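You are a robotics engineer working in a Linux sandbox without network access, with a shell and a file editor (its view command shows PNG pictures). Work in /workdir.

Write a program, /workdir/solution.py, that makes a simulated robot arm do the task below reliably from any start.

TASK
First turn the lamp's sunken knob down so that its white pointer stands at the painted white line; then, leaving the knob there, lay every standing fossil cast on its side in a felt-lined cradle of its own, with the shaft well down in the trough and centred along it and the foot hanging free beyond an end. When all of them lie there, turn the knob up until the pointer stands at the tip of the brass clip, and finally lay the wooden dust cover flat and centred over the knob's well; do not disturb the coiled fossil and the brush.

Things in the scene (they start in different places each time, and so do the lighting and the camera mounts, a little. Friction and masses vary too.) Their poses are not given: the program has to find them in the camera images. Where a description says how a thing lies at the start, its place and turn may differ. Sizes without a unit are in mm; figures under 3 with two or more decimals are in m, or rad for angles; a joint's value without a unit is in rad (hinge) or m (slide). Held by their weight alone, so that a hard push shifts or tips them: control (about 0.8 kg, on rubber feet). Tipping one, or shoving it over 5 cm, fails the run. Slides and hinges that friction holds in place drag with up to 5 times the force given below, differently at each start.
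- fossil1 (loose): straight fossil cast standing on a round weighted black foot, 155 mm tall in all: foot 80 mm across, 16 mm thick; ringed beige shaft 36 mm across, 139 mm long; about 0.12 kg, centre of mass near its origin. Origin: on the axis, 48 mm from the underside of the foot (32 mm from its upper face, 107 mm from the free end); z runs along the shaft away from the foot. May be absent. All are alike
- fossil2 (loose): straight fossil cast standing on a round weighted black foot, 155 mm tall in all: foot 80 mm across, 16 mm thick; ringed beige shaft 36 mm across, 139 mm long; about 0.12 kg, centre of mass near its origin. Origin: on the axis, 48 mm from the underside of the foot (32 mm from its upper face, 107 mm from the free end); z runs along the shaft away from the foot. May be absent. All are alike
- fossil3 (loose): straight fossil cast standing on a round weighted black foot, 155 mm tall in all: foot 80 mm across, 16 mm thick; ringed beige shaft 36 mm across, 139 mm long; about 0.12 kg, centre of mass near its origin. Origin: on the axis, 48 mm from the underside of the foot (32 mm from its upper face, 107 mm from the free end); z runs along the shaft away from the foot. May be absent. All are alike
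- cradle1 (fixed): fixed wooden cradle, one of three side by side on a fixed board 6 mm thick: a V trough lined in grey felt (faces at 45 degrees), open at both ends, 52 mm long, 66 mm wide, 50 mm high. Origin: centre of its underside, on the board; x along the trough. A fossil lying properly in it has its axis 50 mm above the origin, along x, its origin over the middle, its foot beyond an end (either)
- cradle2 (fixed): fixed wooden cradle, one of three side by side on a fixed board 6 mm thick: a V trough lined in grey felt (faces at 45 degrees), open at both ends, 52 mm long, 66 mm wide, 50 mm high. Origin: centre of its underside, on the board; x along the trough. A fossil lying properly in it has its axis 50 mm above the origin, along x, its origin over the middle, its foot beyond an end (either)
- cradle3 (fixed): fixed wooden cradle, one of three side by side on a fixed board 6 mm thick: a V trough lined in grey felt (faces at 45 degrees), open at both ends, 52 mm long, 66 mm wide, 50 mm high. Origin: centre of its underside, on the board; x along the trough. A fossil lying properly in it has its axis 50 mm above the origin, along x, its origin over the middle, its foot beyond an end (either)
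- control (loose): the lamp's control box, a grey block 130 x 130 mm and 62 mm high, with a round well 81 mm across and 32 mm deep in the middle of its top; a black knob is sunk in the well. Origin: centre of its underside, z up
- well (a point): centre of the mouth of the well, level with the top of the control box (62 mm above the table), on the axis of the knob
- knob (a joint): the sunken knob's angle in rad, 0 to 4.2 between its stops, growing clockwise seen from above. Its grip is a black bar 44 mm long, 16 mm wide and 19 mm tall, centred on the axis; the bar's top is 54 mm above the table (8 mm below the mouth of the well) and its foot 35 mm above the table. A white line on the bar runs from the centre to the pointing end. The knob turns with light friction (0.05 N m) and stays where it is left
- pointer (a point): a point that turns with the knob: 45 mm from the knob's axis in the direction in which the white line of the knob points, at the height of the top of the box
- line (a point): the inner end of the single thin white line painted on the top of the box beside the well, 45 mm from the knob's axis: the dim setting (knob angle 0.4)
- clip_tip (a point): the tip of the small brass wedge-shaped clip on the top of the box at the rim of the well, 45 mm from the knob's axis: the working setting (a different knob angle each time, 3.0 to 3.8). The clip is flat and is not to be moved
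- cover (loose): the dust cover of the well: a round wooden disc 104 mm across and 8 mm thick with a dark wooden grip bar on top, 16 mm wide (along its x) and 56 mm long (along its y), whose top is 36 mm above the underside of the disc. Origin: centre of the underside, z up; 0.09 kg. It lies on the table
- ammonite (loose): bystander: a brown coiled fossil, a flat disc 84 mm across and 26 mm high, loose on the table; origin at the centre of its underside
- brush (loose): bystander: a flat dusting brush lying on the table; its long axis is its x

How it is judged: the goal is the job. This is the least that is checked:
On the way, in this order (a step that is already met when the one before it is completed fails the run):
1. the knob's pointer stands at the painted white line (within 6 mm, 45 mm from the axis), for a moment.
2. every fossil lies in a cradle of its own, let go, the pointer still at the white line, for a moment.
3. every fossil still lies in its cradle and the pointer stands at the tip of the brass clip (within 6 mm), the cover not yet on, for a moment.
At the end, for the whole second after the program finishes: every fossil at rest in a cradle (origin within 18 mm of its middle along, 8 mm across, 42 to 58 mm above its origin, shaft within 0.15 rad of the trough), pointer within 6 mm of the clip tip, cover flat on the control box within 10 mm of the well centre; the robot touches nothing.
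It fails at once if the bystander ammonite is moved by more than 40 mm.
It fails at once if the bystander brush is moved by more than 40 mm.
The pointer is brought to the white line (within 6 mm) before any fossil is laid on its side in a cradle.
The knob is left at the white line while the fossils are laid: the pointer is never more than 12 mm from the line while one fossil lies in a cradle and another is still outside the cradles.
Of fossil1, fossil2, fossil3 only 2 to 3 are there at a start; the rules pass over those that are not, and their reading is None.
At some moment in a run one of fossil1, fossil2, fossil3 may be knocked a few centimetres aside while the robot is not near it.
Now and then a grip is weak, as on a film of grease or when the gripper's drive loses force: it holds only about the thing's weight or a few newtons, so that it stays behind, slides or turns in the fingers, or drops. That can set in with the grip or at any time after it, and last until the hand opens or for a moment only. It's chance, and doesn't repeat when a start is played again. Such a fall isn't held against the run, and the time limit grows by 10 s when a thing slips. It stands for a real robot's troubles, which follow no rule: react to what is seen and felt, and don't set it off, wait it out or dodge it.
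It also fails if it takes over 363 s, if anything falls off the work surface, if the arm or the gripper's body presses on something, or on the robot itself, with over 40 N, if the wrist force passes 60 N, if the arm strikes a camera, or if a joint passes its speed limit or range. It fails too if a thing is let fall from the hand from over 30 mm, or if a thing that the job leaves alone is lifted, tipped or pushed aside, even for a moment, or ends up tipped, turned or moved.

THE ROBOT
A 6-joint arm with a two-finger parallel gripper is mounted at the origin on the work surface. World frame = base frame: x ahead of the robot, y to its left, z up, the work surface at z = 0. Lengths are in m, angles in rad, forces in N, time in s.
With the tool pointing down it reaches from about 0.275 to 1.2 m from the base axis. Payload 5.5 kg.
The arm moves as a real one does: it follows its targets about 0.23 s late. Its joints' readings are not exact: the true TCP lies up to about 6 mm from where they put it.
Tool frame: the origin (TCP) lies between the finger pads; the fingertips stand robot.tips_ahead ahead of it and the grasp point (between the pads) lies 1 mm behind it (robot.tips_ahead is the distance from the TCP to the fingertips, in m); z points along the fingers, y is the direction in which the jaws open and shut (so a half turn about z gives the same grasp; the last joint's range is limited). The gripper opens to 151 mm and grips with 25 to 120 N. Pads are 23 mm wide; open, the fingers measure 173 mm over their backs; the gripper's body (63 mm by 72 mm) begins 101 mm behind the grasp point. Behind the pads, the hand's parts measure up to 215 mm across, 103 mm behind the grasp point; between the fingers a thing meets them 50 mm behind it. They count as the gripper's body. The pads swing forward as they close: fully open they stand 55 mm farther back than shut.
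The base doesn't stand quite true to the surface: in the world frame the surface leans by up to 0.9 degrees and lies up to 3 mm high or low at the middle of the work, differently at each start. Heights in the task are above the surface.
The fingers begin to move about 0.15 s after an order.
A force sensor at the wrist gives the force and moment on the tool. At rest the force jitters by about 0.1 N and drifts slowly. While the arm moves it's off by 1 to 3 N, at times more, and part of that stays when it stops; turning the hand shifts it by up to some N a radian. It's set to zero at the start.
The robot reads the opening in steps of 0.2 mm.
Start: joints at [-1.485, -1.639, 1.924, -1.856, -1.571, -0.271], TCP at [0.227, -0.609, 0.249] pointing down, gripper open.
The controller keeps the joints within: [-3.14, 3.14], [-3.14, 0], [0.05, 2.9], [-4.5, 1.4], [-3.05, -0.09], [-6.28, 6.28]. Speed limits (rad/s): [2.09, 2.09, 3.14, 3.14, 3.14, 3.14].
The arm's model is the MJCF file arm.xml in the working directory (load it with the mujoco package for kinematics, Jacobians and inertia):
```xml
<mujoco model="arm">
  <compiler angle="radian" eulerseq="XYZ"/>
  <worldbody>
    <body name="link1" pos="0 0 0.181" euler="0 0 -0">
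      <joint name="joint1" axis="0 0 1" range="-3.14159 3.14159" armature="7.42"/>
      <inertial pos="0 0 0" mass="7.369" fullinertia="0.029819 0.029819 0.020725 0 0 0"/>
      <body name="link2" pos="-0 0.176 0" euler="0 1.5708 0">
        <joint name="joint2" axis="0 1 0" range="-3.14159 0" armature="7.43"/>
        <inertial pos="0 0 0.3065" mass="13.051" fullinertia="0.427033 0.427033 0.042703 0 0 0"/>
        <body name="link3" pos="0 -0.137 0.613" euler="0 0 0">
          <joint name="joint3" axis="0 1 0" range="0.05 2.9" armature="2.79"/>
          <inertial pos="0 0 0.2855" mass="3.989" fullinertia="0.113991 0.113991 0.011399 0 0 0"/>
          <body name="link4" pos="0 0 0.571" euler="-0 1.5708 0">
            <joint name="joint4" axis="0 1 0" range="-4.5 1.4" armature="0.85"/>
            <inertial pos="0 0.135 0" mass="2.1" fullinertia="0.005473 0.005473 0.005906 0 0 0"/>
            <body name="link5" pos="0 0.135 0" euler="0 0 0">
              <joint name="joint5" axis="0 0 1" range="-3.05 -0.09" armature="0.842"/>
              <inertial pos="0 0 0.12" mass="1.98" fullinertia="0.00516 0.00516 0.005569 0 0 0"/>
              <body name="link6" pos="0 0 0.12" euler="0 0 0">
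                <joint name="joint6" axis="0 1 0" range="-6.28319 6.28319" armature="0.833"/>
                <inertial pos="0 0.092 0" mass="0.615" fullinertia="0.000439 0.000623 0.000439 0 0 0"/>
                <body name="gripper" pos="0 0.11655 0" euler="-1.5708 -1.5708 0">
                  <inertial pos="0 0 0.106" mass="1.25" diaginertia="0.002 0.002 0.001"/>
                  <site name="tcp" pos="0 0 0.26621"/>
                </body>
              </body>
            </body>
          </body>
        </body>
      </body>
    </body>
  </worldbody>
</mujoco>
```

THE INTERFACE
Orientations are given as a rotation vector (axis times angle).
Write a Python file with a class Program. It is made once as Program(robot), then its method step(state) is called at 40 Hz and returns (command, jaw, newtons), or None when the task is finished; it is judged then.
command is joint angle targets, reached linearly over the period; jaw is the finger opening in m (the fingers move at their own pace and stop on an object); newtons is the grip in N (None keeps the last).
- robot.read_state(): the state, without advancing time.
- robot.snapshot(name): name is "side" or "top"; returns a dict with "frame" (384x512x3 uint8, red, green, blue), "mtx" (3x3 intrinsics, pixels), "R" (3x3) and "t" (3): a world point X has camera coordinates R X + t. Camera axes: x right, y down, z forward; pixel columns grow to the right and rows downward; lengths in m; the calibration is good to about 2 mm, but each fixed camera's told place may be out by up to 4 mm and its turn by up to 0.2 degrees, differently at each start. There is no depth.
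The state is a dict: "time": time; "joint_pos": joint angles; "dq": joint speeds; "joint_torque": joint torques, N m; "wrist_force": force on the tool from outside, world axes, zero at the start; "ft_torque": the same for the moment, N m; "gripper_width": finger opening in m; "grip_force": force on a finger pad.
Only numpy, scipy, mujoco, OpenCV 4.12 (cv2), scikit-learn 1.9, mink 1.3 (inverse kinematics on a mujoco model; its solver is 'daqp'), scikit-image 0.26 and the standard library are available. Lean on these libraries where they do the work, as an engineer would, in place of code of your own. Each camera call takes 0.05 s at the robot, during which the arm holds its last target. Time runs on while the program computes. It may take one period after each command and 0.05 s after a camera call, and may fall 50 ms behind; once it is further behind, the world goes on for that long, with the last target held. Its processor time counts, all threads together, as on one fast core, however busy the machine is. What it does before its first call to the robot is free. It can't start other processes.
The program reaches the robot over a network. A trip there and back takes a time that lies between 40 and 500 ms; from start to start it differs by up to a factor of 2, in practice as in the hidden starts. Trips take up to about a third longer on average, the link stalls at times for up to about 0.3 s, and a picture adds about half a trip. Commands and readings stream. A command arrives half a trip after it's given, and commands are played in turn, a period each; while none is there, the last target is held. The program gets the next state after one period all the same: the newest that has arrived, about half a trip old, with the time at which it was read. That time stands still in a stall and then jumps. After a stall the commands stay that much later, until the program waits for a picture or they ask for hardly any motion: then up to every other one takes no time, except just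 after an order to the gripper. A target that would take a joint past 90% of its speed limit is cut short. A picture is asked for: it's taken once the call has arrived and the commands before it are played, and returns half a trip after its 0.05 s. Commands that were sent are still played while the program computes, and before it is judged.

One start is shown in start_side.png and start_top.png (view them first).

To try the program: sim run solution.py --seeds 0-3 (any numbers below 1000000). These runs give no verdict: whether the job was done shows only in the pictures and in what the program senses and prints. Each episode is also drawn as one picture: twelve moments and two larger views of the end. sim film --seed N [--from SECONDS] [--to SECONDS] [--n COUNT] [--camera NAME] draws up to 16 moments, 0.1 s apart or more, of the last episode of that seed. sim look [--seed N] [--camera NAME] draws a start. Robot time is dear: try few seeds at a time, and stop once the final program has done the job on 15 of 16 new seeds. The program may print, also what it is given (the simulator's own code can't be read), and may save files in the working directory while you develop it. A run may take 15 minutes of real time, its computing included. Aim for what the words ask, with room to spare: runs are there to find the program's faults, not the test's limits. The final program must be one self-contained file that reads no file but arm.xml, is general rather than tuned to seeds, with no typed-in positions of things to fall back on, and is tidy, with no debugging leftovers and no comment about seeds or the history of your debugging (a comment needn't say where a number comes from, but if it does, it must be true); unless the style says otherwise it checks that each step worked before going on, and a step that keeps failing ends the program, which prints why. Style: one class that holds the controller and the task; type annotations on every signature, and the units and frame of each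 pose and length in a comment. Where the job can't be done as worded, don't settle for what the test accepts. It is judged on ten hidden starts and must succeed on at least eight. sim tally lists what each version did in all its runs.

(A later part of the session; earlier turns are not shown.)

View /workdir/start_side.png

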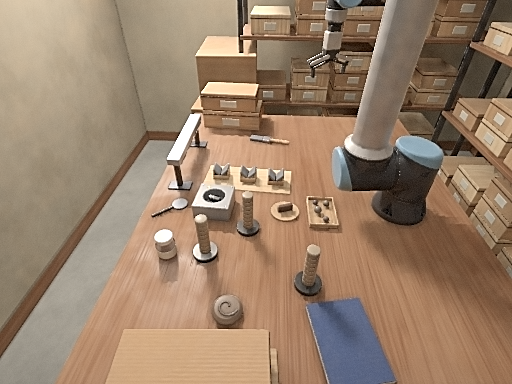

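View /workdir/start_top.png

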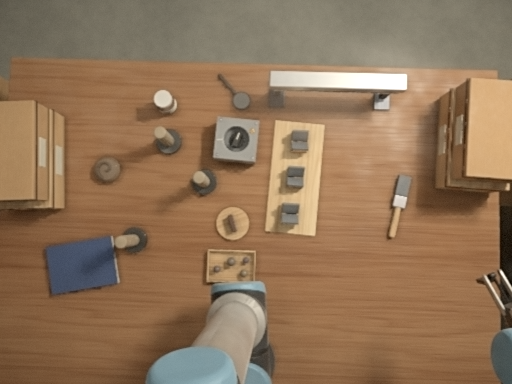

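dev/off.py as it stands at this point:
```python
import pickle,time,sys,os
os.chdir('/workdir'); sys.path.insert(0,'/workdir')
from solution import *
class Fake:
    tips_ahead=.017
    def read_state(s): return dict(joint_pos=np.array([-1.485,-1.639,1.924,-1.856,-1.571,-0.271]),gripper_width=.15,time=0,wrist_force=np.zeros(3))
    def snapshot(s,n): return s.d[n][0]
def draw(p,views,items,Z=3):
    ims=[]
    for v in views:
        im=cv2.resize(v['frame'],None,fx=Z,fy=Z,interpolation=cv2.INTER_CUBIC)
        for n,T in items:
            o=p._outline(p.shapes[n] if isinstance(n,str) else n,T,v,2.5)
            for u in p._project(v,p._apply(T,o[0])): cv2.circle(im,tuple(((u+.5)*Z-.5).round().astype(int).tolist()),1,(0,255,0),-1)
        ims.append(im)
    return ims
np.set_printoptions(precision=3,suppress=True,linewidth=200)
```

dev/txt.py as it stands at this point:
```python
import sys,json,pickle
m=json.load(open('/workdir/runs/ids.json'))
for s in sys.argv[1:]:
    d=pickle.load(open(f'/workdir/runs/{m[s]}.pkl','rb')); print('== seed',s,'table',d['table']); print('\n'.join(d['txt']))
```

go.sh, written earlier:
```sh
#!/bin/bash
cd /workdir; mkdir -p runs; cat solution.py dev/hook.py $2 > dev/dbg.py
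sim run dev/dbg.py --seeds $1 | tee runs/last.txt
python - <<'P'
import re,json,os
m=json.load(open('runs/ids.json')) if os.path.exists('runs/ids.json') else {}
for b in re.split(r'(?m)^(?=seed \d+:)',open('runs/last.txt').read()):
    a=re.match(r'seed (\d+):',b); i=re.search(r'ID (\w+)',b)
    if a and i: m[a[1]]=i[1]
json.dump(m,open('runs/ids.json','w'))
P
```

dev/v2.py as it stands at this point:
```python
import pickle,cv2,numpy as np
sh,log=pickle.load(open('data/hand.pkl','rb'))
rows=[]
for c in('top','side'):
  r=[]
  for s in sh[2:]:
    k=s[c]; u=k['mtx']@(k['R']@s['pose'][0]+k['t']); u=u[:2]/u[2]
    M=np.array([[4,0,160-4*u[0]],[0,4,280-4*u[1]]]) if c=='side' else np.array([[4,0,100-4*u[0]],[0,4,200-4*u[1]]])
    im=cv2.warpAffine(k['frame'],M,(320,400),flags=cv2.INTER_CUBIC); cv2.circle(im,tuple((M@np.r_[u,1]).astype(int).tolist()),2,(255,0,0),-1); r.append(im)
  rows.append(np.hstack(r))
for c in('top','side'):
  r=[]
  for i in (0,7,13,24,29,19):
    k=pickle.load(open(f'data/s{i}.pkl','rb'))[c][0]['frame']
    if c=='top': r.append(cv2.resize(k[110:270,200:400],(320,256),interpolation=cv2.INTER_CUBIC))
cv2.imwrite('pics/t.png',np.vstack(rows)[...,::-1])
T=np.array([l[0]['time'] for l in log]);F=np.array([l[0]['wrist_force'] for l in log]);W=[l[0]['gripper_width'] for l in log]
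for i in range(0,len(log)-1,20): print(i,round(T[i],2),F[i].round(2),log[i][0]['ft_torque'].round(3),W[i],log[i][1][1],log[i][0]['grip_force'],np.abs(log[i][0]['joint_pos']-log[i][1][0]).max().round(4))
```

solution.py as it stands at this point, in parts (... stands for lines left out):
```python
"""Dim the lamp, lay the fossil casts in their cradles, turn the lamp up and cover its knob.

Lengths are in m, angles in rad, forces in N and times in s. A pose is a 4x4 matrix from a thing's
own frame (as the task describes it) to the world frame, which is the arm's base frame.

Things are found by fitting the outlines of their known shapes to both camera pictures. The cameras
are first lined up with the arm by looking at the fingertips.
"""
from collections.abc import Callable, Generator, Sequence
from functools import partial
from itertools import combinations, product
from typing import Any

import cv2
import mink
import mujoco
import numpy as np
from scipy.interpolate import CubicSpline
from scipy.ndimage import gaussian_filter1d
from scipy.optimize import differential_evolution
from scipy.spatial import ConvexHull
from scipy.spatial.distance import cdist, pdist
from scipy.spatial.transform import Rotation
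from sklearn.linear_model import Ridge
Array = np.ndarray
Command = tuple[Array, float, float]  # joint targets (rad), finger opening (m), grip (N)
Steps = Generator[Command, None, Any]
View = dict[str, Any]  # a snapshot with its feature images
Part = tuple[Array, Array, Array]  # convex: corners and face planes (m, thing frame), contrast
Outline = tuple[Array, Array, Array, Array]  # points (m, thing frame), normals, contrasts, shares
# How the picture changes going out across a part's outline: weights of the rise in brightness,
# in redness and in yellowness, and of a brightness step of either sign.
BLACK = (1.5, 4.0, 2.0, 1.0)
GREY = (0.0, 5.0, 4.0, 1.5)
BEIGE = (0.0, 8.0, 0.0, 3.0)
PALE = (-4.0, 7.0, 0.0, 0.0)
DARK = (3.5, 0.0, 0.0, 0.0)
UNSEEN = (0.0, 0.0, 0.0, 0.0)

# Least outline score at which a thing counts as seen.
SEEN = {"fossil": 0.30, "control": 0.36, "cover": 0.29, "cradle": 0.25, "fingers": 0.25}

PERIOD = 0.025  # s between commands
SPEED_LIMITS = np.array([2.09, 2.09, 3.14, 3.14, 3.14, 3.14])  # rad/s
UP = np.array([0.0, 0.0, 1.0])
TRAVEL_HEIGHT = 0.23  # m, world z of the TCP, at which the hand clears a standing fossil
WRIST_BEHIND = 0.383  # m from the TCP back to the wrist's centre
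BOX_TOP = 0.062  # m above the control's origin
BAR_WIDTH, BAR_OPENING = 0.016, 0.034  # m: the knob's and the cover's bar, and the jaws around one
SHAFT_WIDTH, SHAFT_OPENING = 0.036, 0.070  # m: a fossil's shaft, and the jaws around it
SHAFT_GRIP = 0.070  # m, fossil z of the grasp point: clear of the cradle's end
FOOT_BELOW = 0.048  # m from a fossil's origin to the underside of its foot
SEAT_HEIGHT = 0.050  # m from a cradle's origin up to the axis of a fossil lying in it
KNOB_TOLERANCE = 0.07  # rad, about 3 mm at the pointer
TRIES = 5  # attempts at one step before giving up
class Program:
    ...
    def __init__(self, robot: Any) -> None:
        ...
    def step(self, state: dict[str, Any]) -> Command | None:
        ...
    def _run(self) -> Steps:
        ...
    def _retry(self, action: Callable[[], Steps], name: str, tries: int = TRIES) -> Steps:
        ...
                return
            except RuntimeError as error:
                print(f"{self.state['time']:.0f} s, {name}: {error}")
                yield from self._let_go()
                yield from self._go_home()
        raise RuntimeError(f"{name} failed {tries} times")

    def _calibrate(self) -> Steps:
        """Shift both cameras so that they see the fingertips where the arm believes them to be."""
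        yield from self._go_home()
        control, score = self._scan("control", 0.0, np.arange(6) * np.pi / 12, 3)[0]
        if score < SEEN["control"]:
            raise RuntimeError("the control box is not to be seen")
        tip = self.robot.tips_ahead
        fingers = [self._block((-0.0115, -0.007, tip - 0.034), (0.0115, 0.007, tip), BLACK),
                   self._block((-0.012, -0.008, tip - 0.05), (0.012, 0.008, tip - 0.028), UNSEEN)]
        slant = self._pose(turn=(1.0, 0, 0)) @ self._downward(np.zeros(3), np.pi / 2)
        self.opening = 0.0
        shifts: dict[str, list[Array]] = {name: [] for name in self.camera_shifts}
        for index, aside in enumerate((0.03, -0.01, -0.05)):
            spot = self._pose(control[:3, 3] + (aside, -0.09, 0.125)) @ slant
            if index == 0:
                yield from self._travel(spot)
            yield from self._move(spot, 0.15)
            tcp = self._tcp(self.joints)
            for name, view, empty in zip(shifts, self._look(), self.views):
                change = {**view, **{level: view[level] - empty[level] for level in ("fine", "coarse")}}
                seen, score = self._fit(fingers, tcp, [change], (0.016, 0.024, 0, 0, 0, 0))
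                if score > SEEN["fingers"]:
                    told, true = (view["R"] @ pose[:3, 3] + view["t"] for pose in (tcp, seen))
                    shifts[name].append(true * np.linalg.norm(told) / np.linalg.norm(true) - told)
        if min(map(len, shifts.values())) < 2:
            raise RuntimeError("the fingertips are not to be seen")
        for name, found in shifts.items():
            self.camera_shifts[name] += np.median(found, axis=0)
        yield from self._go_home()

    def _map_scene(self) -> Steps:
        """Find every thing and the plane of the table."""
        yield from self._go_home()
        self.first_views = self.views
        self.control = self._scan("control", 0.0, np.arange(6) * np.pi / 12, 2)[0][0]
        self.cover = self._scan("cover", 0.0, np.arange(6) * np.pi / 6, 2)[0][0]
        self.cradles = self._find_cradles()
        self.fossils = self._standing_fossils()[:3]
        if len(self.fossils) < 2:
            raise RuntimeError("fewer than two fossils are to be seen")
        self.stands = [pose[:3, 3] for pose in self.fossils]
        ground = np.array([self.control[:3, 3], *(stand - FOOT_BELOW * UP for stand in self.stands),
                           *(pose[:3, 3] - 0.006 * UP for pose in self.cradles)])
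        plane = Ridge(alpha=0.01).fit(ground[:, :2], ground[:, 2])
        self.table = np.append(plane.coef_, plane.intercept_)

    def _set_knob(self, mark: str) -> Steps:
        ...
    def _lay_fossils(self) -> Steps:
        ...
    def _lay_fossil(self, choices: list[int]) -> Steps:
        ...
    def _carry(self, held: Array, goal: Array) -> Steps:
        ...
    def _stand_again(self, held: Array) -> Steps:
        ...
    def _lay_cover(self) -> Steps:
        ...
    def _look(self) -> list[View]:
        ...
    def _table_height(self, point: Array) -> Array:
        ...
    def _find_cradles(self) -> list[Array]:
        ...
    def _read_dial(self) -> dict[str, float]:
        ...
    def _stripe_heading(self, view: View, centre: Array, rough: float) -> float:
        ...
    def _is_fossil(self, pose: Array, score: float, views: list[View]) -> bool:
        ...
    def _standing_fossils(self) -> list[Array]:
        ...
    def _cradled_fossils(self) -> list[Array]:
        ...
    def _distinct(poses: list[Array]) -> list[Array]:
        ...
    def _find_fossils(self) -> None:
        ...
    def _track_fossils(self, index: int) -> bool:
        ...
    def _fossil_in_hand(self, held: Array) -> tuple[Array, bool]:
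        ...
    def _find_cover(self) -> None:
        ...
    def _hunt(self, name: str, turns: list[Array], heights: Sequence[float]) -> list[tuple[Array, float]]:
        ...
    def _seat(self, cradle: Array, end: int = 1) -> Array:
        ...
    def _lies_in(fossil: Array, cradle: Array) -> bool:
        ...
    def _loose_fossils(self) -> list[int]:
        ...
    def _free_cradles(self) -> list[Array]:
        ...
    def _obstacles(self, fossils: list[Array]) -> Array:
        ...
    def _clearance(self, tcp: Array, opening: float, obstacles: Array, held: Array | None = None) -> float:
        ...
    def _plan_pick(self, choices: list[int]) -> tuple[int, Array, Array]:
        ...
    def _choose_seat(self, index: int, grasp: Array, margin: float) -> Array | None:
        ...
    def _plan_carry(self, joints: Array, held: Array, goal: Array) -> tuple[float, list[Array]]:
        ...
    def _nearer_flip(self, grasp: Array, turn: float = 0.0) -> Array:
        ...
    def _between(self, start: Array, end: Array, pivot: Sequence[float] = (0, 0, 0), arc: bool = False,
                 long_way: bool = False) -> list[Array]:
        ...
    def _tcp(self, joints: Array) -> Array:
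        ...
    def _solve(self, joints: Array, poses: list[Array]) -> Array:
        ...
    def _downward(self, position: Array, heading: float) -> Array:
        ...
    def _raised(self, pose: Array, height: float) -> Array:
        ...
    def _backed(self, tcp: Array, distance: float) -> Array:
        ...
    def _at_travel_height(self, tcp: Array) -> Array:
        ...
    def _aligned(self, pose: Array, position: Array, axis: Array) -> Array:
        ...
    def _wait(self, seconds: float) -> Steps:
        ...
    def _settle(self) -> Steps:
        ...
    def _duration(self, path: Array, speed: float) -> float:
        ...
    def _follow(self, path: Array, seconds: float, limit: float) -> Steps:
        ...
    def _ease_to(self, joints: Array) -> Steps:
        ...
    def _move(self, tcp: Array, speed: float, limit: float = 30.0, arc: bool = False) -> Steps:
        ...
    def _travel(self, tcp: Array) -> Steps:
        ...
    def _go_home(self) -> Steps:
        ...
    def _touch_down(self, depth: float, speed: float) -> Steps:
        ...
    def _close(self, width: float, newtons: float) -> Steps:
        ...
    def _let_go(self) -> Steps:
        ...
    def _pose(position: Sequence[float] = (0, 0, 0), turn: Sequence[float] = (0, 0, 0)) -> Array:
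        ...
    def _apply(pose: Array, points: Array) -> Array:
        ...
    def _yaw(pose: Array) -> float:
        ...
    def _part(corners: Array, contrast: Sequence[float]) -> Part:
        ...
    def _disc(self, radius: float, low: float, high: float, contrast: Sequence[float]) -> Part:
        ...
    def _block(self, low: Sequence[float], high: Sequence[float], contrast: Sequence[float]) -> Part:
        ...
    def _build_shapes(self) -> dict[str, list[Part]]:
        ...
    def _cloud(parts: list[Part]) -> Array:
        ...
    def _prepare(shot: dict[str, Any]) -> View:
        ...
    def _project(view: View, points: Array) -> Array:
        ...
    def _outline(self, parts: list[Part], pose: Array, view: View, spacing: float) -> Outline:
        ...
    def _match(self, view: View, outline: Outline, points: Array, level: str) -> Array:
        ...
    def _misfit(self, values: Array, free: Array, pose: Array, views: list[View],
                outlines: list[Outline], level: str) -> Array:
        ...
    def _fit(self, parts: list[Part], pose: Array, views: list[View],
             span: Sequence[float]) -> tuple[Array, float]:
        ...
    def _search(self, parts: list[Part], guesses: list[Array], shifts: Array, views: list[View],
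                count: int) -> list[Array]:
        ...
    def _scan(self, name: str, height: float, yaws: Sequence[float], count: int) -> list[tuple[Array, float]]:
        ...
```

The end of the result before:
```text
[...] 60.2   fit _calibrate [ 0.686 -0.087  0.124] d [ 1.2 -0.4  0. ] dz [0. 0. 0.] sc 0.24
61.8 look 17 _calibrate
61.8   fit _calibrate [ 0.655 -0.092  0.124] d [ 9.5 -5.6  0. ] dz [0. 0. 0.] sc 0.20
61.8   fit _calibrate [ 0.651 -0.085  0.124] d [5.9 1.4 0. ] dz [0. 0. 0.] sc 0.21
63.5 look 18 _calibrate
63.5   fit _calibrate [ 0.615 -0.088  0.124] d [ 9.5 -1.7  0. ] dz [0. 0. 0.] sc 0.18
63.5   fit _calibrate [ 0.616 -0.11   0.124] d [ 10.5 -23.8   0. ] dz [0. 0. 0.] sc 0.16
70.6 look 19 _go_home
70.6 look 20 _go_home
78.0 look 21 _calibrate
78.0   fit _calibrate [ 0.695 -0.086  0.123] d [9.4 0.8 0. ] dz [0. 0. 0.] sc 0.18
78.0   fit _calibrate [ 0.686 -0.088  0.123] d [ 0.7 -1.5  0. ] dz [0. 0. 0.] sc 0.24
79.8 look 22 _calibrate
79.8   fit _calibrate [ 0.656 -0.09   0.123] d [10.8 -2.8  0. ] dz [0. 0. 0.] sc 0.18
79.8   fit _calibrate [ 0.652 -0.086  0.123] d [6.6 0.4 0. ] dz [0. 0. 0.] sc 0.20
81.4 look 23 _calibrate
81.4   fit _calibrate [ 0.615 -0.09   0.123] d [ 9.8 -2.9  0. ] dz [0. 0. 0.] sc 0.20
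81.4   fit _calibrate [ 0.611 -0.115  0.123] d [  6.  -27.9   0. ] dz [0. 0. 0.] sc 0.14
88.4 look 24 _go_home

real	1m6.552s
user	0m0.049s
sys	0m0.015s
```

```bash
cd /workdir; cat > dev/t5.py <<'E'
from off import *
p=Program(Fake())
L=lambda k:[p._prepare(v) for v in pickle.load(open(f'runs/0e98d5_{k}.pkl','rb'))]
B=L(0); rows=[]
slant = p._pose(turn=(1.0, 0, 0)) @ p._downward(np.zeros(3), np.pi / 2)
for j in (0,1):
  r=[]
  for k,x in ((1,.6855),(2,.6455),(3,.6055)):
    v=L(k)[j]; T=p._pose((x,-.0865,.124))@slant; u=p._project(v,T[:3,3])
    im=draw(p,[v],[([p._block((-0.0115, -0.007, -.017), (0.0115, 0.007, .017), BLACK)],T)],6)[0]
    r.append(cv2.getRectSubPix(im,(320,400),tuple((u*6+[0,-60*j]).tolist())))
    d=cv2.resize(((v['fine']-B[j]['fine'])[...,0]*100+128).clip(0,255).astype(np.uint8),None,fx=6,fy=6,interpolation=cv2.INTER_CUBIC)
    r.append(cv2.getRectSubPix(np.dstack([d]*3),(320,400),tuple((u*6+[0,-60*j]).tolist())))
  rows.append(np.hstack(r))
cv2.imwrite('pics/t.png',np.vstack(rows)[...,::-1])
E
python dev/t5.py
```

View /workdir/pics/t.png

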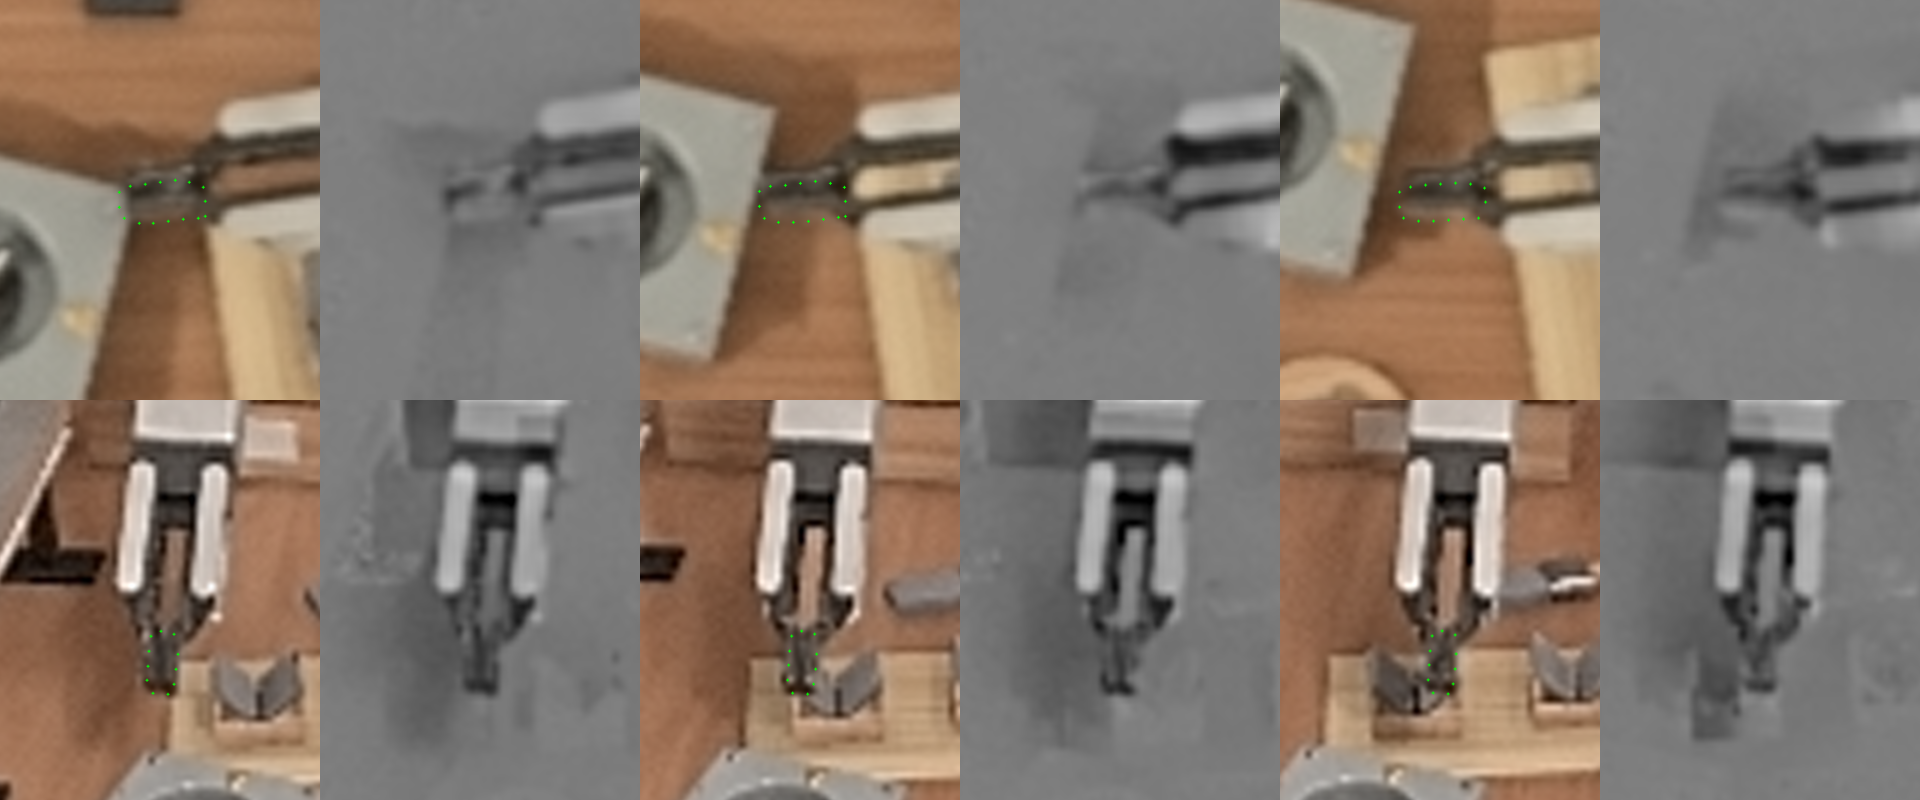

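```bash
cd /workdir; cat > dev/t6.py <<'E'
from off import *
p=Program(Fake())
d=pickle.load(open('runs/0e98d5.pkl','rb')); log=d['log']; S=[]
for k,t in ((1,6.8),(2,8.4),(3,10.1)):
    V=[p._prepare(v) for v in pickle.load(open(f'runs/0e98d5_{k}.pkl','rb'))]
    T=p._tcp(log[np.searchsorted(log[:,0],t-.05),15:21]); S+=[(0,0,V[0],T),(0,1,V[1],T)]
sh,_=pickle.load(open('data/hand.pkl','rb'))
for k,cs in ((3,(1,)),(4,(0,1))):
    T=np.eye(4); T[:3,3],T[:3,:3]=sh[k]['pose']
    for c in cs: S.append((1,c,p._prepare(sh[k][('top','side')[c]]),T))
pickle.dump(S,open('data/S.pkl','wb'))
ims=[]
for s,c,v,T in S:
    eye=p._apply(np.linalg.inv(T),-v['R'].T@v['t']); print(s,c,eye/np.linalg.norm(eye))
    z,y=np.meshgrid(np.arange(-.22,.04,.00033),np.arange(-.05,.05,.00045),indexing='ij')
    im=cv2.remap(v['frame'],p._project(v,p._apply(T,np.dstack([z*0+np.sign(eye[0])*.018,y,z]))),None,cv2.INTER_CUBIC)
    for zz in np.arange(-.2,.03,.02): r=int((zz+.22)/.00033); im[r,:12]=(0,255,0); cv2.putText(im,'%d'%round(zz*1e3),(14,r+4),0,.4,(0,255,0))
    ims.append(im)
cv2.imwrite('pics/t.png',np.hstack(ims)[...,::-1])
E
python dev/t6.py
```

View /workdir/pics/t.png

```text
0 0 [ 0.855 -0.197 -0.48 ]
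0 1 [ 0.897 -0.176  0.405]
0 0 [ 0.86  -0.166 -0.483]
0 1 [ 0.902 -0.144  0.407]
0 0 [ 0.864 -0.134 -0.485]
0 1 [ 0.906 -0.11   0.409]
1 1 [ 0.802 -0.171 -0.572]
1 0 [ 0.559 -0.187 -0.807]
1 1 [ 0.985 -0.171 -0.02 ]
```

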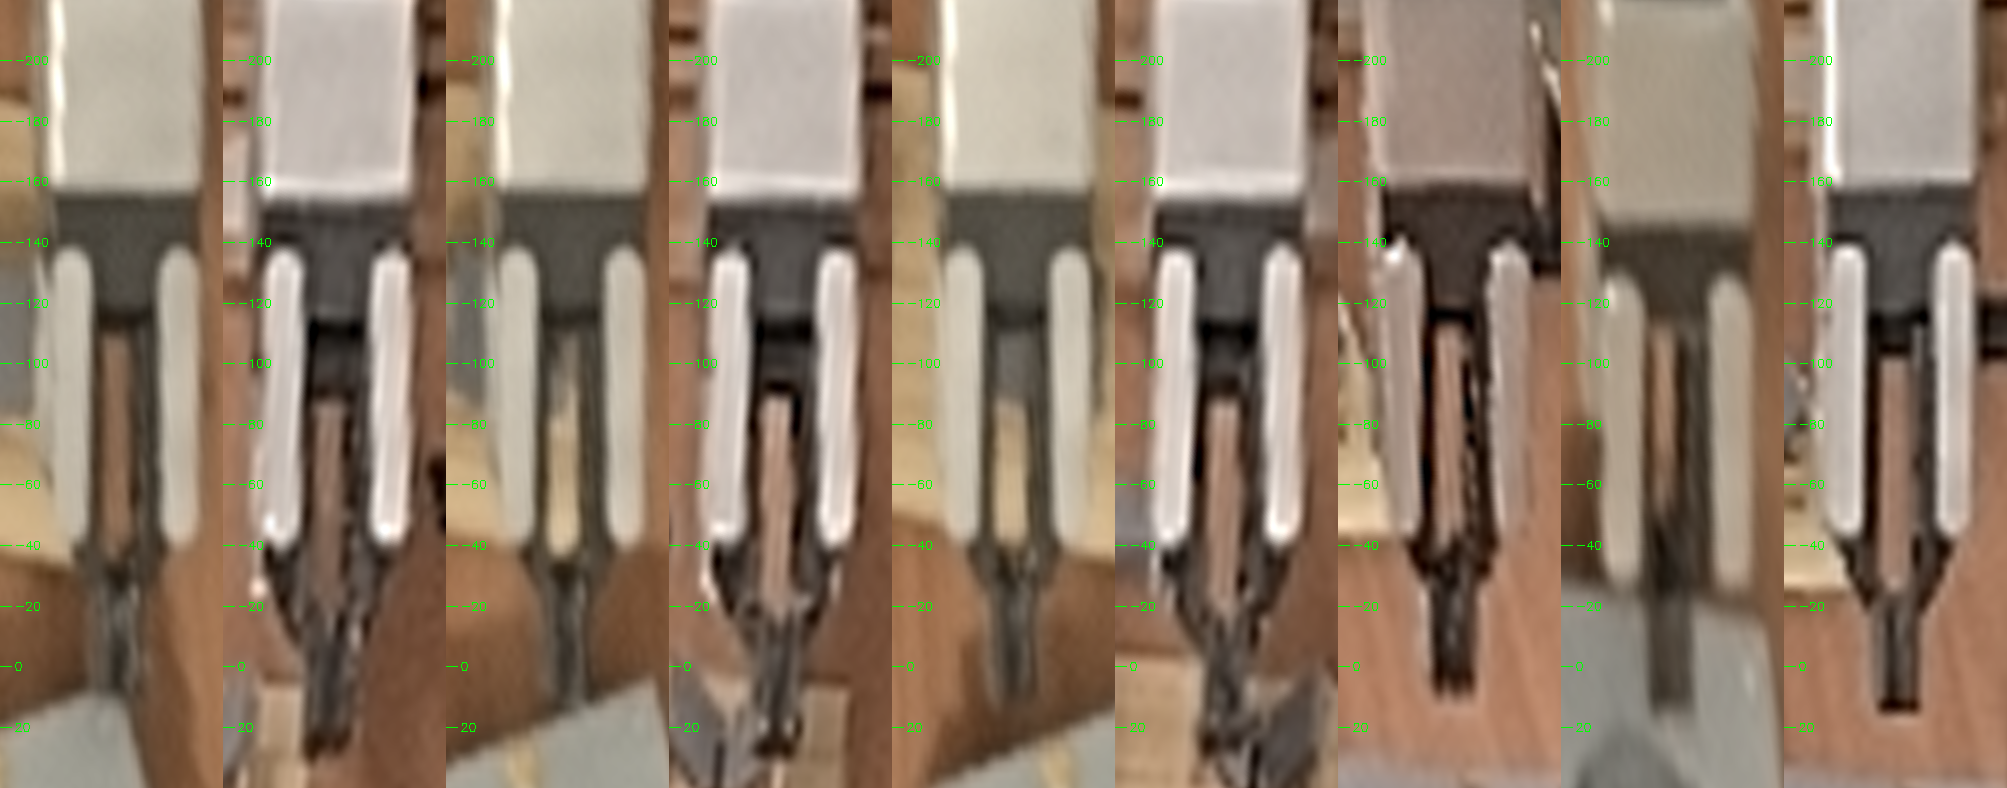

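```bash
cd /workdir; cat > dev/t7.py <<'E'
from off import *
p=Program(Fake()); S=pickle.load(open('data/S.pkl','rb'))
around=np.linspace(0,2*np.pi,16,endpoint=False)
for C in ((-3,3,2,0),(-4,0,0,0)):
  links=[p._part(np.array([(x,side*.0237+.0085*np.cos(a),z+.0085*np.sin(a)) for x in(.0175,.018) for z in(-.129,-.049) for a in around]),C) for side in(-1,1)]
  pad=[p._block((-0.0115, -0.007, -.017), (0.0115, 0.007, .017), DARK)]
  for s,c,v,T in S:
    F,sc=p._fit(links,T,[v],(.018,.026,0,0,0,0)); G,s2=p._fit(pad,F,[v],(.004,.006,0,0,0,0))
    print(s,c,((F-T)[:2,3]*1e3).round(1),round(sc,2),((G-T)[:2,3]*1e3).round(1),round(s2,2))
E
python dev/t7.py
```

```text
0 0 [ 6.9 -0.5] 0.57 [ 9.9 -2. ] 0.22
0 1 [0.5 0.1] 0.65 [0.4 1.7] 0.42
0 0 [6.7 0.5] 0.58 [10.3 -2.2] 0.31
0 1 [0.9 2.4] 0.64 [3.  4.1] 0.37
0 0 [5.8 0. ] 0.56 [ 9.6 -3.1] 0.34
0 1 [0.3 1.3] 0.65 [-0.2  1.6] 0.35
1 1 [ 1.7 -4.1] 0.5 [5.5 1.1] 0.47
1 0 [-0.4  6.7] 0.57 [0.8 4.1] 0.45
1 1 [ 3.5 -7.3] 0.59 [ 6.2 -2.2] 0.5
0 0 [ 7.  -0.7] 0.56 [10.  -1.9] 0.22
0 1 [-0.  -0.4] 0.64 [-0.2  3.4] 0.43
0 0 [6.6 0.6] 0.58 [10.4 -2.2] 0.31
0 1 [-0.6  1.6] 0.64 [3.2 3.9] 0.37
0 0 [ 5.9 -0.2] 0.55 [ 9.5 -3.3] 0.34
0 1 [ 0.8 -0.1] 0.64 [0.1 4.2] 0.34
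1 1 [ 1.7 -4.9] 0.48 [ 4.1 -1.5] 0.47
1 0 [-0.   6.7] 0.57 [0.9 4.2] 0.45
1 1 [ 1.9 -6.1] 0.58 [ 6.3 -2.4] 0.5
```

```bash
cd /workdir; python - <<'E'
s=open('solution.py').read()
a=s.index('    def _calibrate'); b=s.index('    def _map_scene')
s=s[:a]+'''    def _calibrate(self) -> Steps:
        """Shift both cameras so that they see the shut fingers where the arm believes them to be."""
        yield from self._go_home()
        control, score = self._scan("control", 0.0, np.arange(6) * np.pi / 12, 3)[0]
        if score < SEEN["control"]:
            raise RuntimeError("the control box is not to be seen")
        # The hand slants down over the control, its flat side square to both lines of sight.
        spot = control[:3, 3] + 0.13 * UP
        to_top, to_side = (-view["R"].T @ view["t"] - spot for view in self.views)
        facing = Rotation.align_vectors([np.cross(to_side, to_top), UP], [(0, 1, 0), (1, 0, 0)], [np.inf, 1])[0]
        slant = self._pose(spot, facing.as_rotvec()) @ self._pose(turn=(0, 0.6, 0))
        self.opening = 0.0
        yield from self._travel(slant)
        shifts: dict[str, list[Array]] = {name: [] for name in self.camera_shifts}
        for offset in ((0, 0.02, -0.02), (0, 0, 0), (0, -0.02, -0.01)):  # m, tool frame
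            tcp = slant @ self._pose(offset)
            yield from self._move(tcp, 0.15)
            for name, view in zip(shifts, self._look()):
                seen, score = self._fit(self.shapes["fingers"], tcp, [view], (0.018, 0.026, 0, 0, 0, 0))
                if score > SEEN["fingers"]:
                    told, true = (view["R"] @ pose[:3, 3] + view["t"] for pose in (tcp, seen))
                    shifts[name].append(true * np.linalg.norm(told) / np.linalg.norm(true) - told)
        if min(map(len, shifts.values())) < 2:
            raise RuntimeError("the fingers are not to be seen")
        for name, found in shifts.items():
            self.camera_shifts[name] += np.median(found, axis=0)

'''+s[b:]
s=s.replace("UNSEEN = (0.0, 0.0, 0.0, 0.0)\n","SILVER = (-3.0, 3.0, 2.0, 0.0)\n").replace('"fingers": 0.25','"fingers": 0.35').replace("looking at the fingertips","looking at its fingers")
s=s.replace('''        return {
            "fossil"''','''        link = [(x, 0.0237 + 0.0085 * np.cos(a), z + 0.0085 * np.sin(a))  # tool frame, fingers shut
                for x in (0.016, 0.018) for z in (-0.129, -0.049) for a in np.arange(16) * np.pi / 8]
        return {
            "fingers": [self._part(np.array(link) * (1, side, 1), SILVER) for side in (-1, 1)],
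            "fossil"''')
open('solution.py','w').write(s)
E
cat > dev/t8.py <<'E'
from off import *
r=Fake(); r.d=pickle.load(open(f'data/s0.pkl','rb')); p=Program(r); p.views=p._look()
spot=np.array([.65,0,.13]); to_top, to_side = (-view["R"].T @ view["t"] - spot for view in p.views)
facing = Rotation.align_vectors([np.cross(to_side, to_top), UP], [(0, 1, 0), (1, 0, 0)], [np.inf, 1])[0]
print(p._pose(spot, facing.as_rotvec()) @ p._pose(turn=(0, 0.6, 0)))
E
python dev/t8.py
```

```text
[[-0.1    0.983 -0.156  0.65 ]
 [-0.573  0.071  0.816  0.   ]
 [ 0.813  0.171  0.556  0.13 ]
 [ 0.     0.     0.     1.   ]]
```

```bash
cd /workdir; sed -i 's/turn=(0, 0.6, 0)/turn=(0, -0.6, 0)/' solution.py dev/t8.py; python dev/t8.py; time dev/go.sh 0; python dev/txt.py 0
```

```text
[[-0.182  0.983  0.037  0.65 ]
 [ 0.553  0.071  0.83   0.   ]
 [ 0.813  0.171 -0.556  0.13 ]
 [ 0.     0.     0.     1.   ]]
seed 0: stopped at 373.01 s: out of time (373.01 s, 18.06 s of it while the program computed)
  peaks (forces smoothed over 0.04 s; joint_speed as a share of its limit): {'wrist_N': 15.29, 'joint_speed': 0.46}
  printed:
    ID 0e98d5
    106 s, laying the fossils: the fossil does not lie properly in its cradle
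    137 s, laying the fossils: the fossil does not lie properly in its cradle
    168 s, laying the fossils: the fossil does not lie properly in its cradle
    197 s, laying the fossils: the fossil does not lie properly in its cradle
    228 s, laying the fossils: the fossil does not lie properly in its cradle
    258 s, laying the fossils: the fossil does not lie properly in its cradle
    288 s, laying the fossils: the fossil does not lie properly in its cradle
    318 s, laying the fossils: the fossil does not lie properly in its cradle
    348 s, laying the fossils: the fossil does not lie properly in its cradle
seed 0 drawn, picture: /workdir/pics/film_35_0.png
1 run
== seed 0 table [-0.00875738  0.01249765  0.00539174]
0.0 look 0 _go_home
6.9 look 1 _calibrate
6.9   fit _calibrate [ 0.68  -0.01   0.143] d [5.6 1.8 0. ] dz [0. 0. 0.] sc 0.64
6.9   fit _calibrate [ 0.673 -0.011  0.143] d [-0.7  0.8  0. ] dz [0. 0. 0.] sc 0.68
8.4 look 2 _calibrate
8.4   fit _calibrate [0.661 0.004 0.129] d [6.2 1.  0. ] dz [0. 0. 0.] sc 0.64
8.4   fit _calibrate [0.655 0.004 0.129] d [-0.4  0.7  0. ] dz [0. 0. 0.] sc 0.65
9.9 look 3 _calibrate
9.9   fit _calibrate [ 0.641 -0.005  0.131] d [5.7 1.1 0. ] dz [0. 0. 0.] sc 0.62
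9.9   fit _calibrate [ 0.636 -0.008  0.131] d [ 0.3 -1.5  0. ] dz [0. 0. 0.] sc 0.68
15.5 look 4 _go_home
15.5 dial {'pointer': 5.596, 'clip': 4.381, 'line': 1.431} [651.9   2.3  -1.7] 1.334
27.9 closed 13.3 mm 39 N dF [-7.  -1.9 11.9]
39.2 look 5 _go_home
39.2 dial {'pointer': 1.473, 'clip': 4.39, 'line': 1.449} [655.4  -1.4  -2.4] 1.347
39.2 fossil [0.538 0.395 0.054] [0. 0. 1.]
39.2 fossil [0.465 0.123 0.052] [0. 0. 1.]
39.2 fossil [0.431 0.271 0.052] [0. 0. 1.]
43.1 look 6 _track_fossils
43.1   fit _track_fossils [0.538 0.395 0.054] d [-0.1 -0.3  0. ] dz [0. 0. 0.] sc 0.50
43.1   fit _track_fossils [0.465 0.124 0.052] d [0.3 0.4 0. ] dz [0. 0. 0.] sc 0.49
43.1   fit _track_fossils [0.431 0.271 0.052] d [-0.  -0.1  0. ] dz [0. 0. 0.] sc 0.47
50.1 closed 33.5 mm 60 N dF [-0.9 -1.2  8.7]
57.1 look 7 _fossil_in_hand
57.1   fit _fossil_in_hand [ 0.642 -0.193  0.083] d [  1.5  -1.8 -12.9] dz [ 0.016  0.003 -0.019] sc 0.43
64.8 touch after 10.0 mm, peak 2.2 end 2.2
71.6 look 8 _go_home
71.6   fit _cradled_fossils [ 0.638 -0.191  0.053] d [-2.3  1.   2.7] dz [-0.004 -0.001 -0.011] sc 0.44
71.6 fossil [ 0.638 -0.191  0.053] [ 0.176 -0.984 -0.011] IN [ 3.4  2.1 52.7] [-1.     0.004 -0.011]
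71.6 fossil [0.472 0.405 0.054] [0. 0. 1.]
71.6 fossil [0.432 0.271 0.053] [0. 0. 1.]
76.9 look 9 _track_fossils
76.9   fit _track_fossils [0.472 0.405 0.054] d [ 0.  -0.3  0. ] dz [0. 0. 0.] sc 0.46
76.9   fit _track_fossils [0.432 0.271 0.053] d [0.1 0.  0. ] dz [0. 0. 0.] sc 0.45
84.1 closed 33.5 mm 60 N dF [-1.1 -1.1  8. ]
90.5 look 10 _fossil_in_hand
90.5   fit _fossil_in_hand [ 0.525 -0.218  0.096] d [  0.2  -1.3 -10.7] dz [0.03  0.01  0.092] sc 0.41
99.7 touch after 14.0 mm, peak 0.3 end 0.1
106.0 look 11 _go_home
106.0   fit _cradled_fossils [ 0.524 -0.217  0.051] d [ -0.1  -0.5 -10.3] dz [-0.01  -0.001 -0.04 ] sc 0.46
106.0   fit _cradled_fossils [ 0.639 -0.191  0.053] d [-1.8  0.2  2. ] dz [-0.005 -0.001 -0.016] sc 0.44
106.0 fossil [ 0.524 -0.217  0.051] [ 0.15  -0.988 -0.04 ] IN [ 1.5  0.2 39.7] [-0.999  0.01  -0.04 ]
106.0 fossil [ 0.639 -0.191  0.053] [ 0.175 -0.984 -0.016] IN [ 2.5  1.8 52. ] [-1.     0.006 -0.016]
106.0 fossil [0.472 0.405 0.054] [0. 0. 1.]
106.0 look 12 _go_home
106.0   fit _cradled_fossils [ 0.524 -0.217  0.052] d [-0.3 -0.5 -9.8] dz [-0.013 -0.001 -0.05 ] sc 0.45
106.0   fit _cradled_fossils [ 0.639 -0.192  0.053] d [-1.5 -0.1  1.7] dz [-0.001 -0.    -0.019] sc 0.44
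106.0 fossil [ 0.524 -0.217  0.052] [ 0.148 -0.988 -0.05 ] IN [ 1.6  0.4 40.2] [-0.999  0.012 -0.05 ]
106.0 fossil [ 0.639 -0.192  0.053] [ 0.179 -0.984 -0.019] IN [ 2.2  1.5 51.7] [-1.     0.001 -0.019]
106.0 fossil [0.472 0.405 0.054] [0. 0. 1.]
118.3 closed 33.8 mm 60 N dF [2.6 0.8 2.1]
122.0 look 13 _fossil_in_hand
122.0   fit _fossil_in_hand [ 0.525 -0.218  0.102] d [ 0.6 -1.1 -4.6] dz [-0.008 -0.     0.049] sc 0.40
130.9 touch after 14.0 mm, peak 0.3 end 0.1
137.2 look 14 _go_home
137.2   fit _cradled_fossils [ 0.524 -0.216  0.051] d [ -0.3   0.9 -10.5] dz [-0.03  -0.004 -0.032] sc 0.46
137.2   fit _cradled_fossils [ 0.639 -0.191  0.053] d [-1.5  0.3  2.1] dz [-0.004 -0.001 -0.016] sc 0.44
137.2 fossil [ 0.524 -0.216  0.051] [ 0.13  -0.991 -0.032] IN [ 3.   0.1 39.5] [-0.999  0.031 -0.032]
137.2 fossil [ 0.639 -0.191  0.053] [ 0.177 -0.984 -0.016] IN [ 2.6  1.5 52.1] [-1.     0.004 -0.016]
137.2 fossil [0.471 0.404 0.054] [0. 0. 1.]
137.2 look 15 _go_home
137.2   fit _cradled_fossils [ 0.524 -0.215  0.052] d [-0.2  1.4 -9.8] dz [-0.019 -0.002 -0.034] sc 0.46
137.2   fit _cradled_fossils [ 0.639 -0.192  0.052] d [-1.3 -0.4  1.4] dz [-0.002 -0.    -0.022] sc 0.44
137.2 fossil [ 0.524 -0.215  0.052] [ 0.141 -0.989 -0.034] IN [ 3.4  0.  40.2] [-0.999  0.019 -0.034]
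137.2 fossil [ 0.639 -0.192  0.052] [ 0.179 -0.984 -0.022] IN [ 1.8  1.4 51.4] [-1.     0.002 -0.022]
137.2 fossil [0.471 0.404 0.053] [0. 0. 1.]
148.1 closed 33.7 mm 60 N dF [2.4 0.6 2. ]
151.9 look 16 _fossil_in_hand
151.9   fit _fossil_in_hand [ 0.525 -0.22   0.103] d [ 0.9 -3.1 -3.9] dz [-0.015 -0.002  0.028] sc 0.39
160.9 touch after 14.0 mm, peak 0.2 end -0.1
167.6 look 17 _go_home
167.6   fit _cradled_fossils [ 0.524 -0.214  0.051] d [ -0.2   3.3 -10.4] dz [-0.01  -0.001 -0.028] sc 0.48
167.6   fit _cradled_fossils [ 0.639 -0.192  0.053] d [-1.7 -0.1  2.5] dz [-0.002  0.001 -0.044] sc 0.44
167.6 fossil [ 0.524 -0.214  0.051] [ 0.15  -0.988 -0.028] IN [ 5.3 -0.3 39.6] [-1.     0.01  -0.028]
167.6 fossil [ 0.639 -0.192  0.053] [ 0.179 -0.983 -0.044] IN [ 2.2  1.7 52.5] [-0.999  0.002 -0.044]
167.6 fossil [0.471 0.405 0.054] [0. 0. 1.]
167.6 look 18 _go_home
167.6   fit _cradled_fossils [ 0.524 -0.213  0.051] d [ -0.4   3.5 -10.3] dz [-0.013 -0.002 -0.03 ] sc 0.48
167.6   fit _cradled_fossils [ 0.639 -0.192  0.052] d [-1.5 -0.5  1.6] dz [-0.005 -0.001 -0.015] sc 0.44
167.6 fossil [ 0.524 -0.213  0.051] [ 0.147 -0.989 -0.03 ] IN [ 5.5 -0.1 39.7] [-0.999  0.013 -0.03 ]
167.6 fossil [ 0.639 -0.192  0.052] [ 0.176 -0.984 -0.015] IN [ 1.8  1.6 51.6] [-1.     0.005 -0.015]
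167.6 fossil [0.471 0.404 0.053] [0. 0. 1.]
178.4 closed 33.7 mm 60 N dF [1.8 0.3 1.5]
182.0 look 19 _fossil_in_hand
182.0   fit _fossil_in_hand [ 0.524 -0.218  0.102] d [-0.3 -1.3 -4.8] dz [0.001 0.001 0.051] sc 0.39
190.9 touch after 14.0 mm, peak 0.3 end 0.0
197.2 look 20 _go_home
197.2   fit _cradled_fossils [ 0.524 -0.217  0.052] d [-0.3  0.  -9.6] dz [-0.013 -0.001 -0.042] sc 0.46
197.2   fit _cradled_fossils [ 0.639 -0.191  0.053] d [-1.5  0.2  2.2] dz [-0.005 -0.001 -0.011] sc 0.44
197.2 fossil [ 0.524 -0.217  0.052] [ 0.147 -0.988 -0.042] IN [ 2.1  0.3 40.4] [-0.999  0.013 -0.042]
197.2 fossil [ 0.639 -0.191  0.053] [ 0.176 -0.984 -0.011] IN [ 2.4  1.4 52.2] [-1.     0.005 -0.011]
197.2 fossil [0.472 0.405 0.054] [0. 0. 1.]
197.2 look 21 _go_home
197.2   fit _cradled_fossils [ 0.524 -0.216  0.052] d [ -0.2   0.7 -10. ] dz [-0.019 -0.001 -0.058] sc 0.46
197.2   fit _cradled_fossils [ 0.639 -0.191  0.055] d [-1.8  0.6  3.8] dz [-0.002 -0.    -0.022] sc 0.44
197.2 fossil [ 0.524 -0.216  0.052] [ 0.141 -0.988 -0.058] IN [ 2.7  0.1 40. ] [-0.998  0.019 -0.058]
197.2 fossil [ 0.639 -0.191  0.055] [ 0.178 -0.984 -0.022] IN [ 2.9  1.6 53.8] [-1.     0.002 -0.022]
197.2 fossil [0.471 0.405 0.054] [0. 0. 1.]
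208.3 closed 33.8 mm 60 N dF [1.8 0.3 1.3]
212.1 look 22 _fossil_in_hand
212.1   fit _fossil_in_hand [ 0.524 -0.217  0.104] d [-0.9 -0.2 -2.3] dz [0.002 0.002 0.058] sc 0.41
221.0 touch after 14.0 mm, peak 0.2 end 0.1
227.8 look 23 _go_home
227.8   fit _cradled_fossils [ 0.525 -0.217  0.052] d [ 0.2 -0.6 -9.9] dz [-0.012 -0.    -0.052] sc 0.46
227.8   fit _cradled_fossils [ 0.639 -0.193  0.052] d [-1.4 -1.2  1.6] dz [ 0.002  0.    -0.012] sc 0.44
227.8 fossil [ 0.525 -0.217  0.052] [ 0.148 -0.988 -0.052] IN [ 1.4 -0.1 40.1] [-0.999  0.012 -0.052]
227.8 fossil [ 0.639 -0.193  0.052] [ 0.182 -0.983 -0.012] IN [ 1.1  1.6 51.6] [-1.    -0.002 -0.012]
227.8 fossil [0.472 0.404 0.053] [0. 0. 1.]
227.8 look 24 _go_home
227.8   fit _cradled_fossils [ 0.525 -0.217  0.053] d [-0.  -0.  -9.1] dz [-0.01  -0.    -0.046] sc 0.46
227.8   fit _cradled_fossils [ 0.639 -0.192  0.053] d [-1.7 -0.4  2.7] dz [-0.003 -0.    -0.014] sc 0.44
227.8 fossil [ 0.525 -0.217  0.053] [ 0.15  -0.988 -0.046] IN [ 2.   0.  40.9] [-0.999  0.01  -0.046]
227.8 fossil [ 0.639 -0.192  0.053] [ 0.178 -0.984 -0.014] IN [ 1.9  1.7 52.7] [-1.     0.003 -0.014]
227.8 fossil [0.472 0.405 0.054] [0. 0. 1.]
238.8 closed 33.7 mm 60 N dF [1.1 0.  1.5]
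242.6 look 25 _fossil_in_hand
242.6   fit _fossil_in_hand [ 0.524 -0.22   0.102] d [-0.1 -2.8 -4.9] dz [-0.003  0.001  0.045] sc 0.41
251.6 touch after 14.0 mm, peak 0.4 end 0.1
258.0 look 26 _go_home
258.0   fit _cradled_fossils [ 0.524 -0.215  0.053] d [-0.1  2.1 -8.6] dz [-0.019 -0.002 -0.036] sc 0.47
258.0   fit _cradled_fossils [ 0.639 -0.192  0.054] d [-1.7  0.1  3.1] dz [-0.006 -0.001 -0.013] sc 0.44
258.0 fossil [ 0.524 -0.215  0.053] [ 0.141 -0.989 -0.036] IN [ 4.1 -0.2 41.4] [-0.999  0.019 -0.036]
258.0 fossil [ 0.639 -0.192  0.054] [ 0.175 -0.985 -0.013] IN [ 2.4  1.7 53.1] [-1.     0.006 -0.013]
258.0 fossil [0.472 0.405 0.054] [0. 0. 1.]
258.0 look 27 _go_home
258.0   fit _cradled_fossils [ 0.525 -0.216  0.051] d [  0.    1.4 -10.7] dz [-0.026 -0.004 -0.021] sc 0.47
258.0   fit _cradled_fossils [ 0.639 -0.191  0.052] d [-1.6  0.3  1.5] dz [-0.001  0.    -0.028] sc 0.44
258.0 fossil [ 0.525 -0.216  0.051] [ 0.134 -0.991 -0.021] IN [ 3.3 -0.2 39.3] [-0.999  0.026 -0.021]
258.0 fossil [ 0.639 -0.191  0.052] [ 0.18  -0.983 -0.028] IN [ 2.5  1.5 51.5] [-1.     0.001 -0.028]
258.0 fossil [0.471 0.405 0.054] [0. 0. 1.]
269.0 closed 33.7 mm 60 N dF [1.  0.1 1.3]
272.7 look 28 _fossil_in_hand
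272.7   fit _fossil_in_hand [ 0.523 -0.216  0.106] d [-1.4  0.4 -0.3] dz [0.005 0.001 0.014] sc 0.38
281.4 touch after 14.0 mm, peak 0.2 end -0.1
287.8 look 29 _go_home
287.8   fit _cradled_fossils [ 0.525 -0.217  0.051] d [  0.4  -0.5 -10.4] dz [-0.015 -0.002 -0.032] sc 0.46
287.8   fit _cradled_fossils [ 0.639 -0.191  0.053] d [-1.6  0.7  2.5] dz [ 0.004  0.001 -0.02 ] sc 0.44
287.8 fossil [ 0.525 -0.217  0.051] [ 0.145 -0.989 -0.032] IN [ 1.4 -0.3 39.6] [-0.999  0.015 -0.032]
287.8 fossil [ 0.639 -0.191  0.053] [ 0.185 -0.983 -0.02 ] IN [ 3.   1.5 52.5] [-1.    -0.004 -0.02 ]
287.8 fossil [0.471 0.405 0.054] [0. 0. 1.]
287.8 look 30 _go_home
287.8   fit _cradled_fossils [ 0.525 -0.217  0.051] d [  0.1  -0.4 -10.2] dz [-0.014 -0.002 -0.031] sc 0.45
287.8   fit _cradled_fossils [ 0.639 -0.193  0.051] d [-1.3 -1.1  0.6] dz [ 0.     0.    -0.028] sc 0.44
287.8 fossil [ 0.525 -0.217  0.051] [ 0.146 -0.989 -0.031] IN [ 1.6 -0.1 39.8] [-0.999  0.014 -0.031]
287.8 fossil [ 0.639 -0.193  0.051] [ 0.181 -0.983 -0.028] IN [ 1.1  1.5 50.6] [-1.    -0.    -0.028]
287.8 fossil [0.471 0.405 0.054] [0. 0. 1.]
298.8 closed 33.7 mm 60 N dF [1.4 0.  1.6]
302.4 look 31 _fossil_in_hand
302.4   fit _fossil_in_hand [ 0.524 -0.218  0.103] d [-0.1 -1.1 -3.6] dz [-0.024 -0.003  0.037] sc 0.39
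311.3 touch after 14.0 mm, peak 0.3 end -0.0
317.7 look 32 _go_home
317.7   fit _cradled_fossils [ 0.524 -0.216  0.052] d [-0.4  0.6 -9.3] dz [-0.017 -0.001 -0.05 ] sc 0.46
317.7   fit _cradled_fossils [ 0.639 -0.191  0.053] d [-1.8  0.4  2. ] dz [-0.009 -0.002 -0.013] sc 0.44
317.7 fossil [ 0.524 -0.216  0.052] [ 0.144 -0.988 -0.05 ] IN [ 2.7  0.3 40.7] [-0.999  0.017 -0.05 ]
317.7 fossil [ 0.639 -0.191  0.053] [ 0.172 -0.985 -0.013] IN [ 2.7  1.7 52. ] [-1.     0.009 -0.013]
317.7 fossil [0.472 0.404 0.053] [0. 0. 1.]
317.7 look 33 _go_home
317.7   fit _cradled_fossils [ 0.524 -0.216  0.052] d [-0.3  0.5 -9.7] dz [-0.017 -0.002 -0.044] sc 0.46
317.7   fit _cradled_fossils [ 0.639 -0.191  0.054] d [-1.8  0.7  2.9] dz [-0.004 -0.001 -0.008] sc 0.44
317.7 fossil [ 0.524 -0.216  0.052] [ 0.143 -0.989 -0.044] IN [ 2.6  0.2 40.3] [-0.999  0.017 -0.044]
317.7 fossil [ 0.639 -0.191  0.054] [ 0.177 -0.984 -0.008] IN [ 3.   1.7 52.9] [-1.     0.004 -0.008]
317.7 fossil [0.472 0.404 0.054] [0. 0. 1.]
328.7 closed 33.8 mm 60 N dF [2.5 0.6 2. ]
332.4 look 34 _fossil_in_hand
332.4   fit _fossil_in_hand [ 0.525 -0.219  0.1  ] d [ 0.4 -2.2 -6.4] dz [-0.018 -0.     0.072] sc 0.41
341.4 touch after 14.0 mm, peak 0.1 end -0.3
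347.7 look 35 _go_home
347.7   fit _cradled_fossils [ 0.525 -0.215  0.051] d [  0.1   1.5 -10.6] dz [-0.011 -0.001 -0.032] sc 0.47
347.7   fit _cradled_fossils [ 0.639 -0.192  0.055] d [-1.8  0.   3.7] dz [-0.005 -0.001 -0.014] sc 0.44
347.7 fossil [ 0.525 -0.215  0.051] [ 0.149 -0.988 -0.032] IN [ 3.5 -0.4 39.4] [-0.999  0.011 -0.032]
347.7 fossil [ 0.639 -0.192  0.055] [ 0.176 -0.984 -0.014] IN [ 2.4  1.8 53.7] [-1.     0.005 -0.014]
347.7 fossil [0.471 0.405 0.054] [0. 0. 1.]
347.7 look 36 _go_home
347.7   fit _cradled_fossils [ 0.525 -0.216  0.051] d [  0.4   1.3 -10.5] dz [-0.016 -0.002 -0.033] sc 0.47
347.7   fit _cradled_fossils [ 0.639 -0.192  0.053] d [-1.5 -0.1  2.2] dz [-0.003 -0.    -0.015] sc 0.44
347.7 fossil [ 0.525 -0.216  0.051] [ 0.145 -0.989 -0.033] IN [ 3.2 -0.6 39.5] [-0.999  0.016 -0.033]
347.7 fossil [ 0.639 -0.192  0.053] [ 0.178 -0.984 -0.015] IN [ 2.1  1.5 52.2] [-1.     0.003 -0.015]
347.7 fossil [0.472 0.405 0.054] [0. 0. 1.]
358.9 closed 33.7 mm 60 N dF [ 0.6 -0.1  1.7]
362.5 look 37 _fossil_in_hand
362.5   fit _fossil_in_hand [ 0.524 -0.219  0.103] d [-0.7 -2.3 -3.7] dz [-0.     0.001  0.034] sc 0.39

real	5m57.807s
user	0m0.048s
sys	0m0.019s
```

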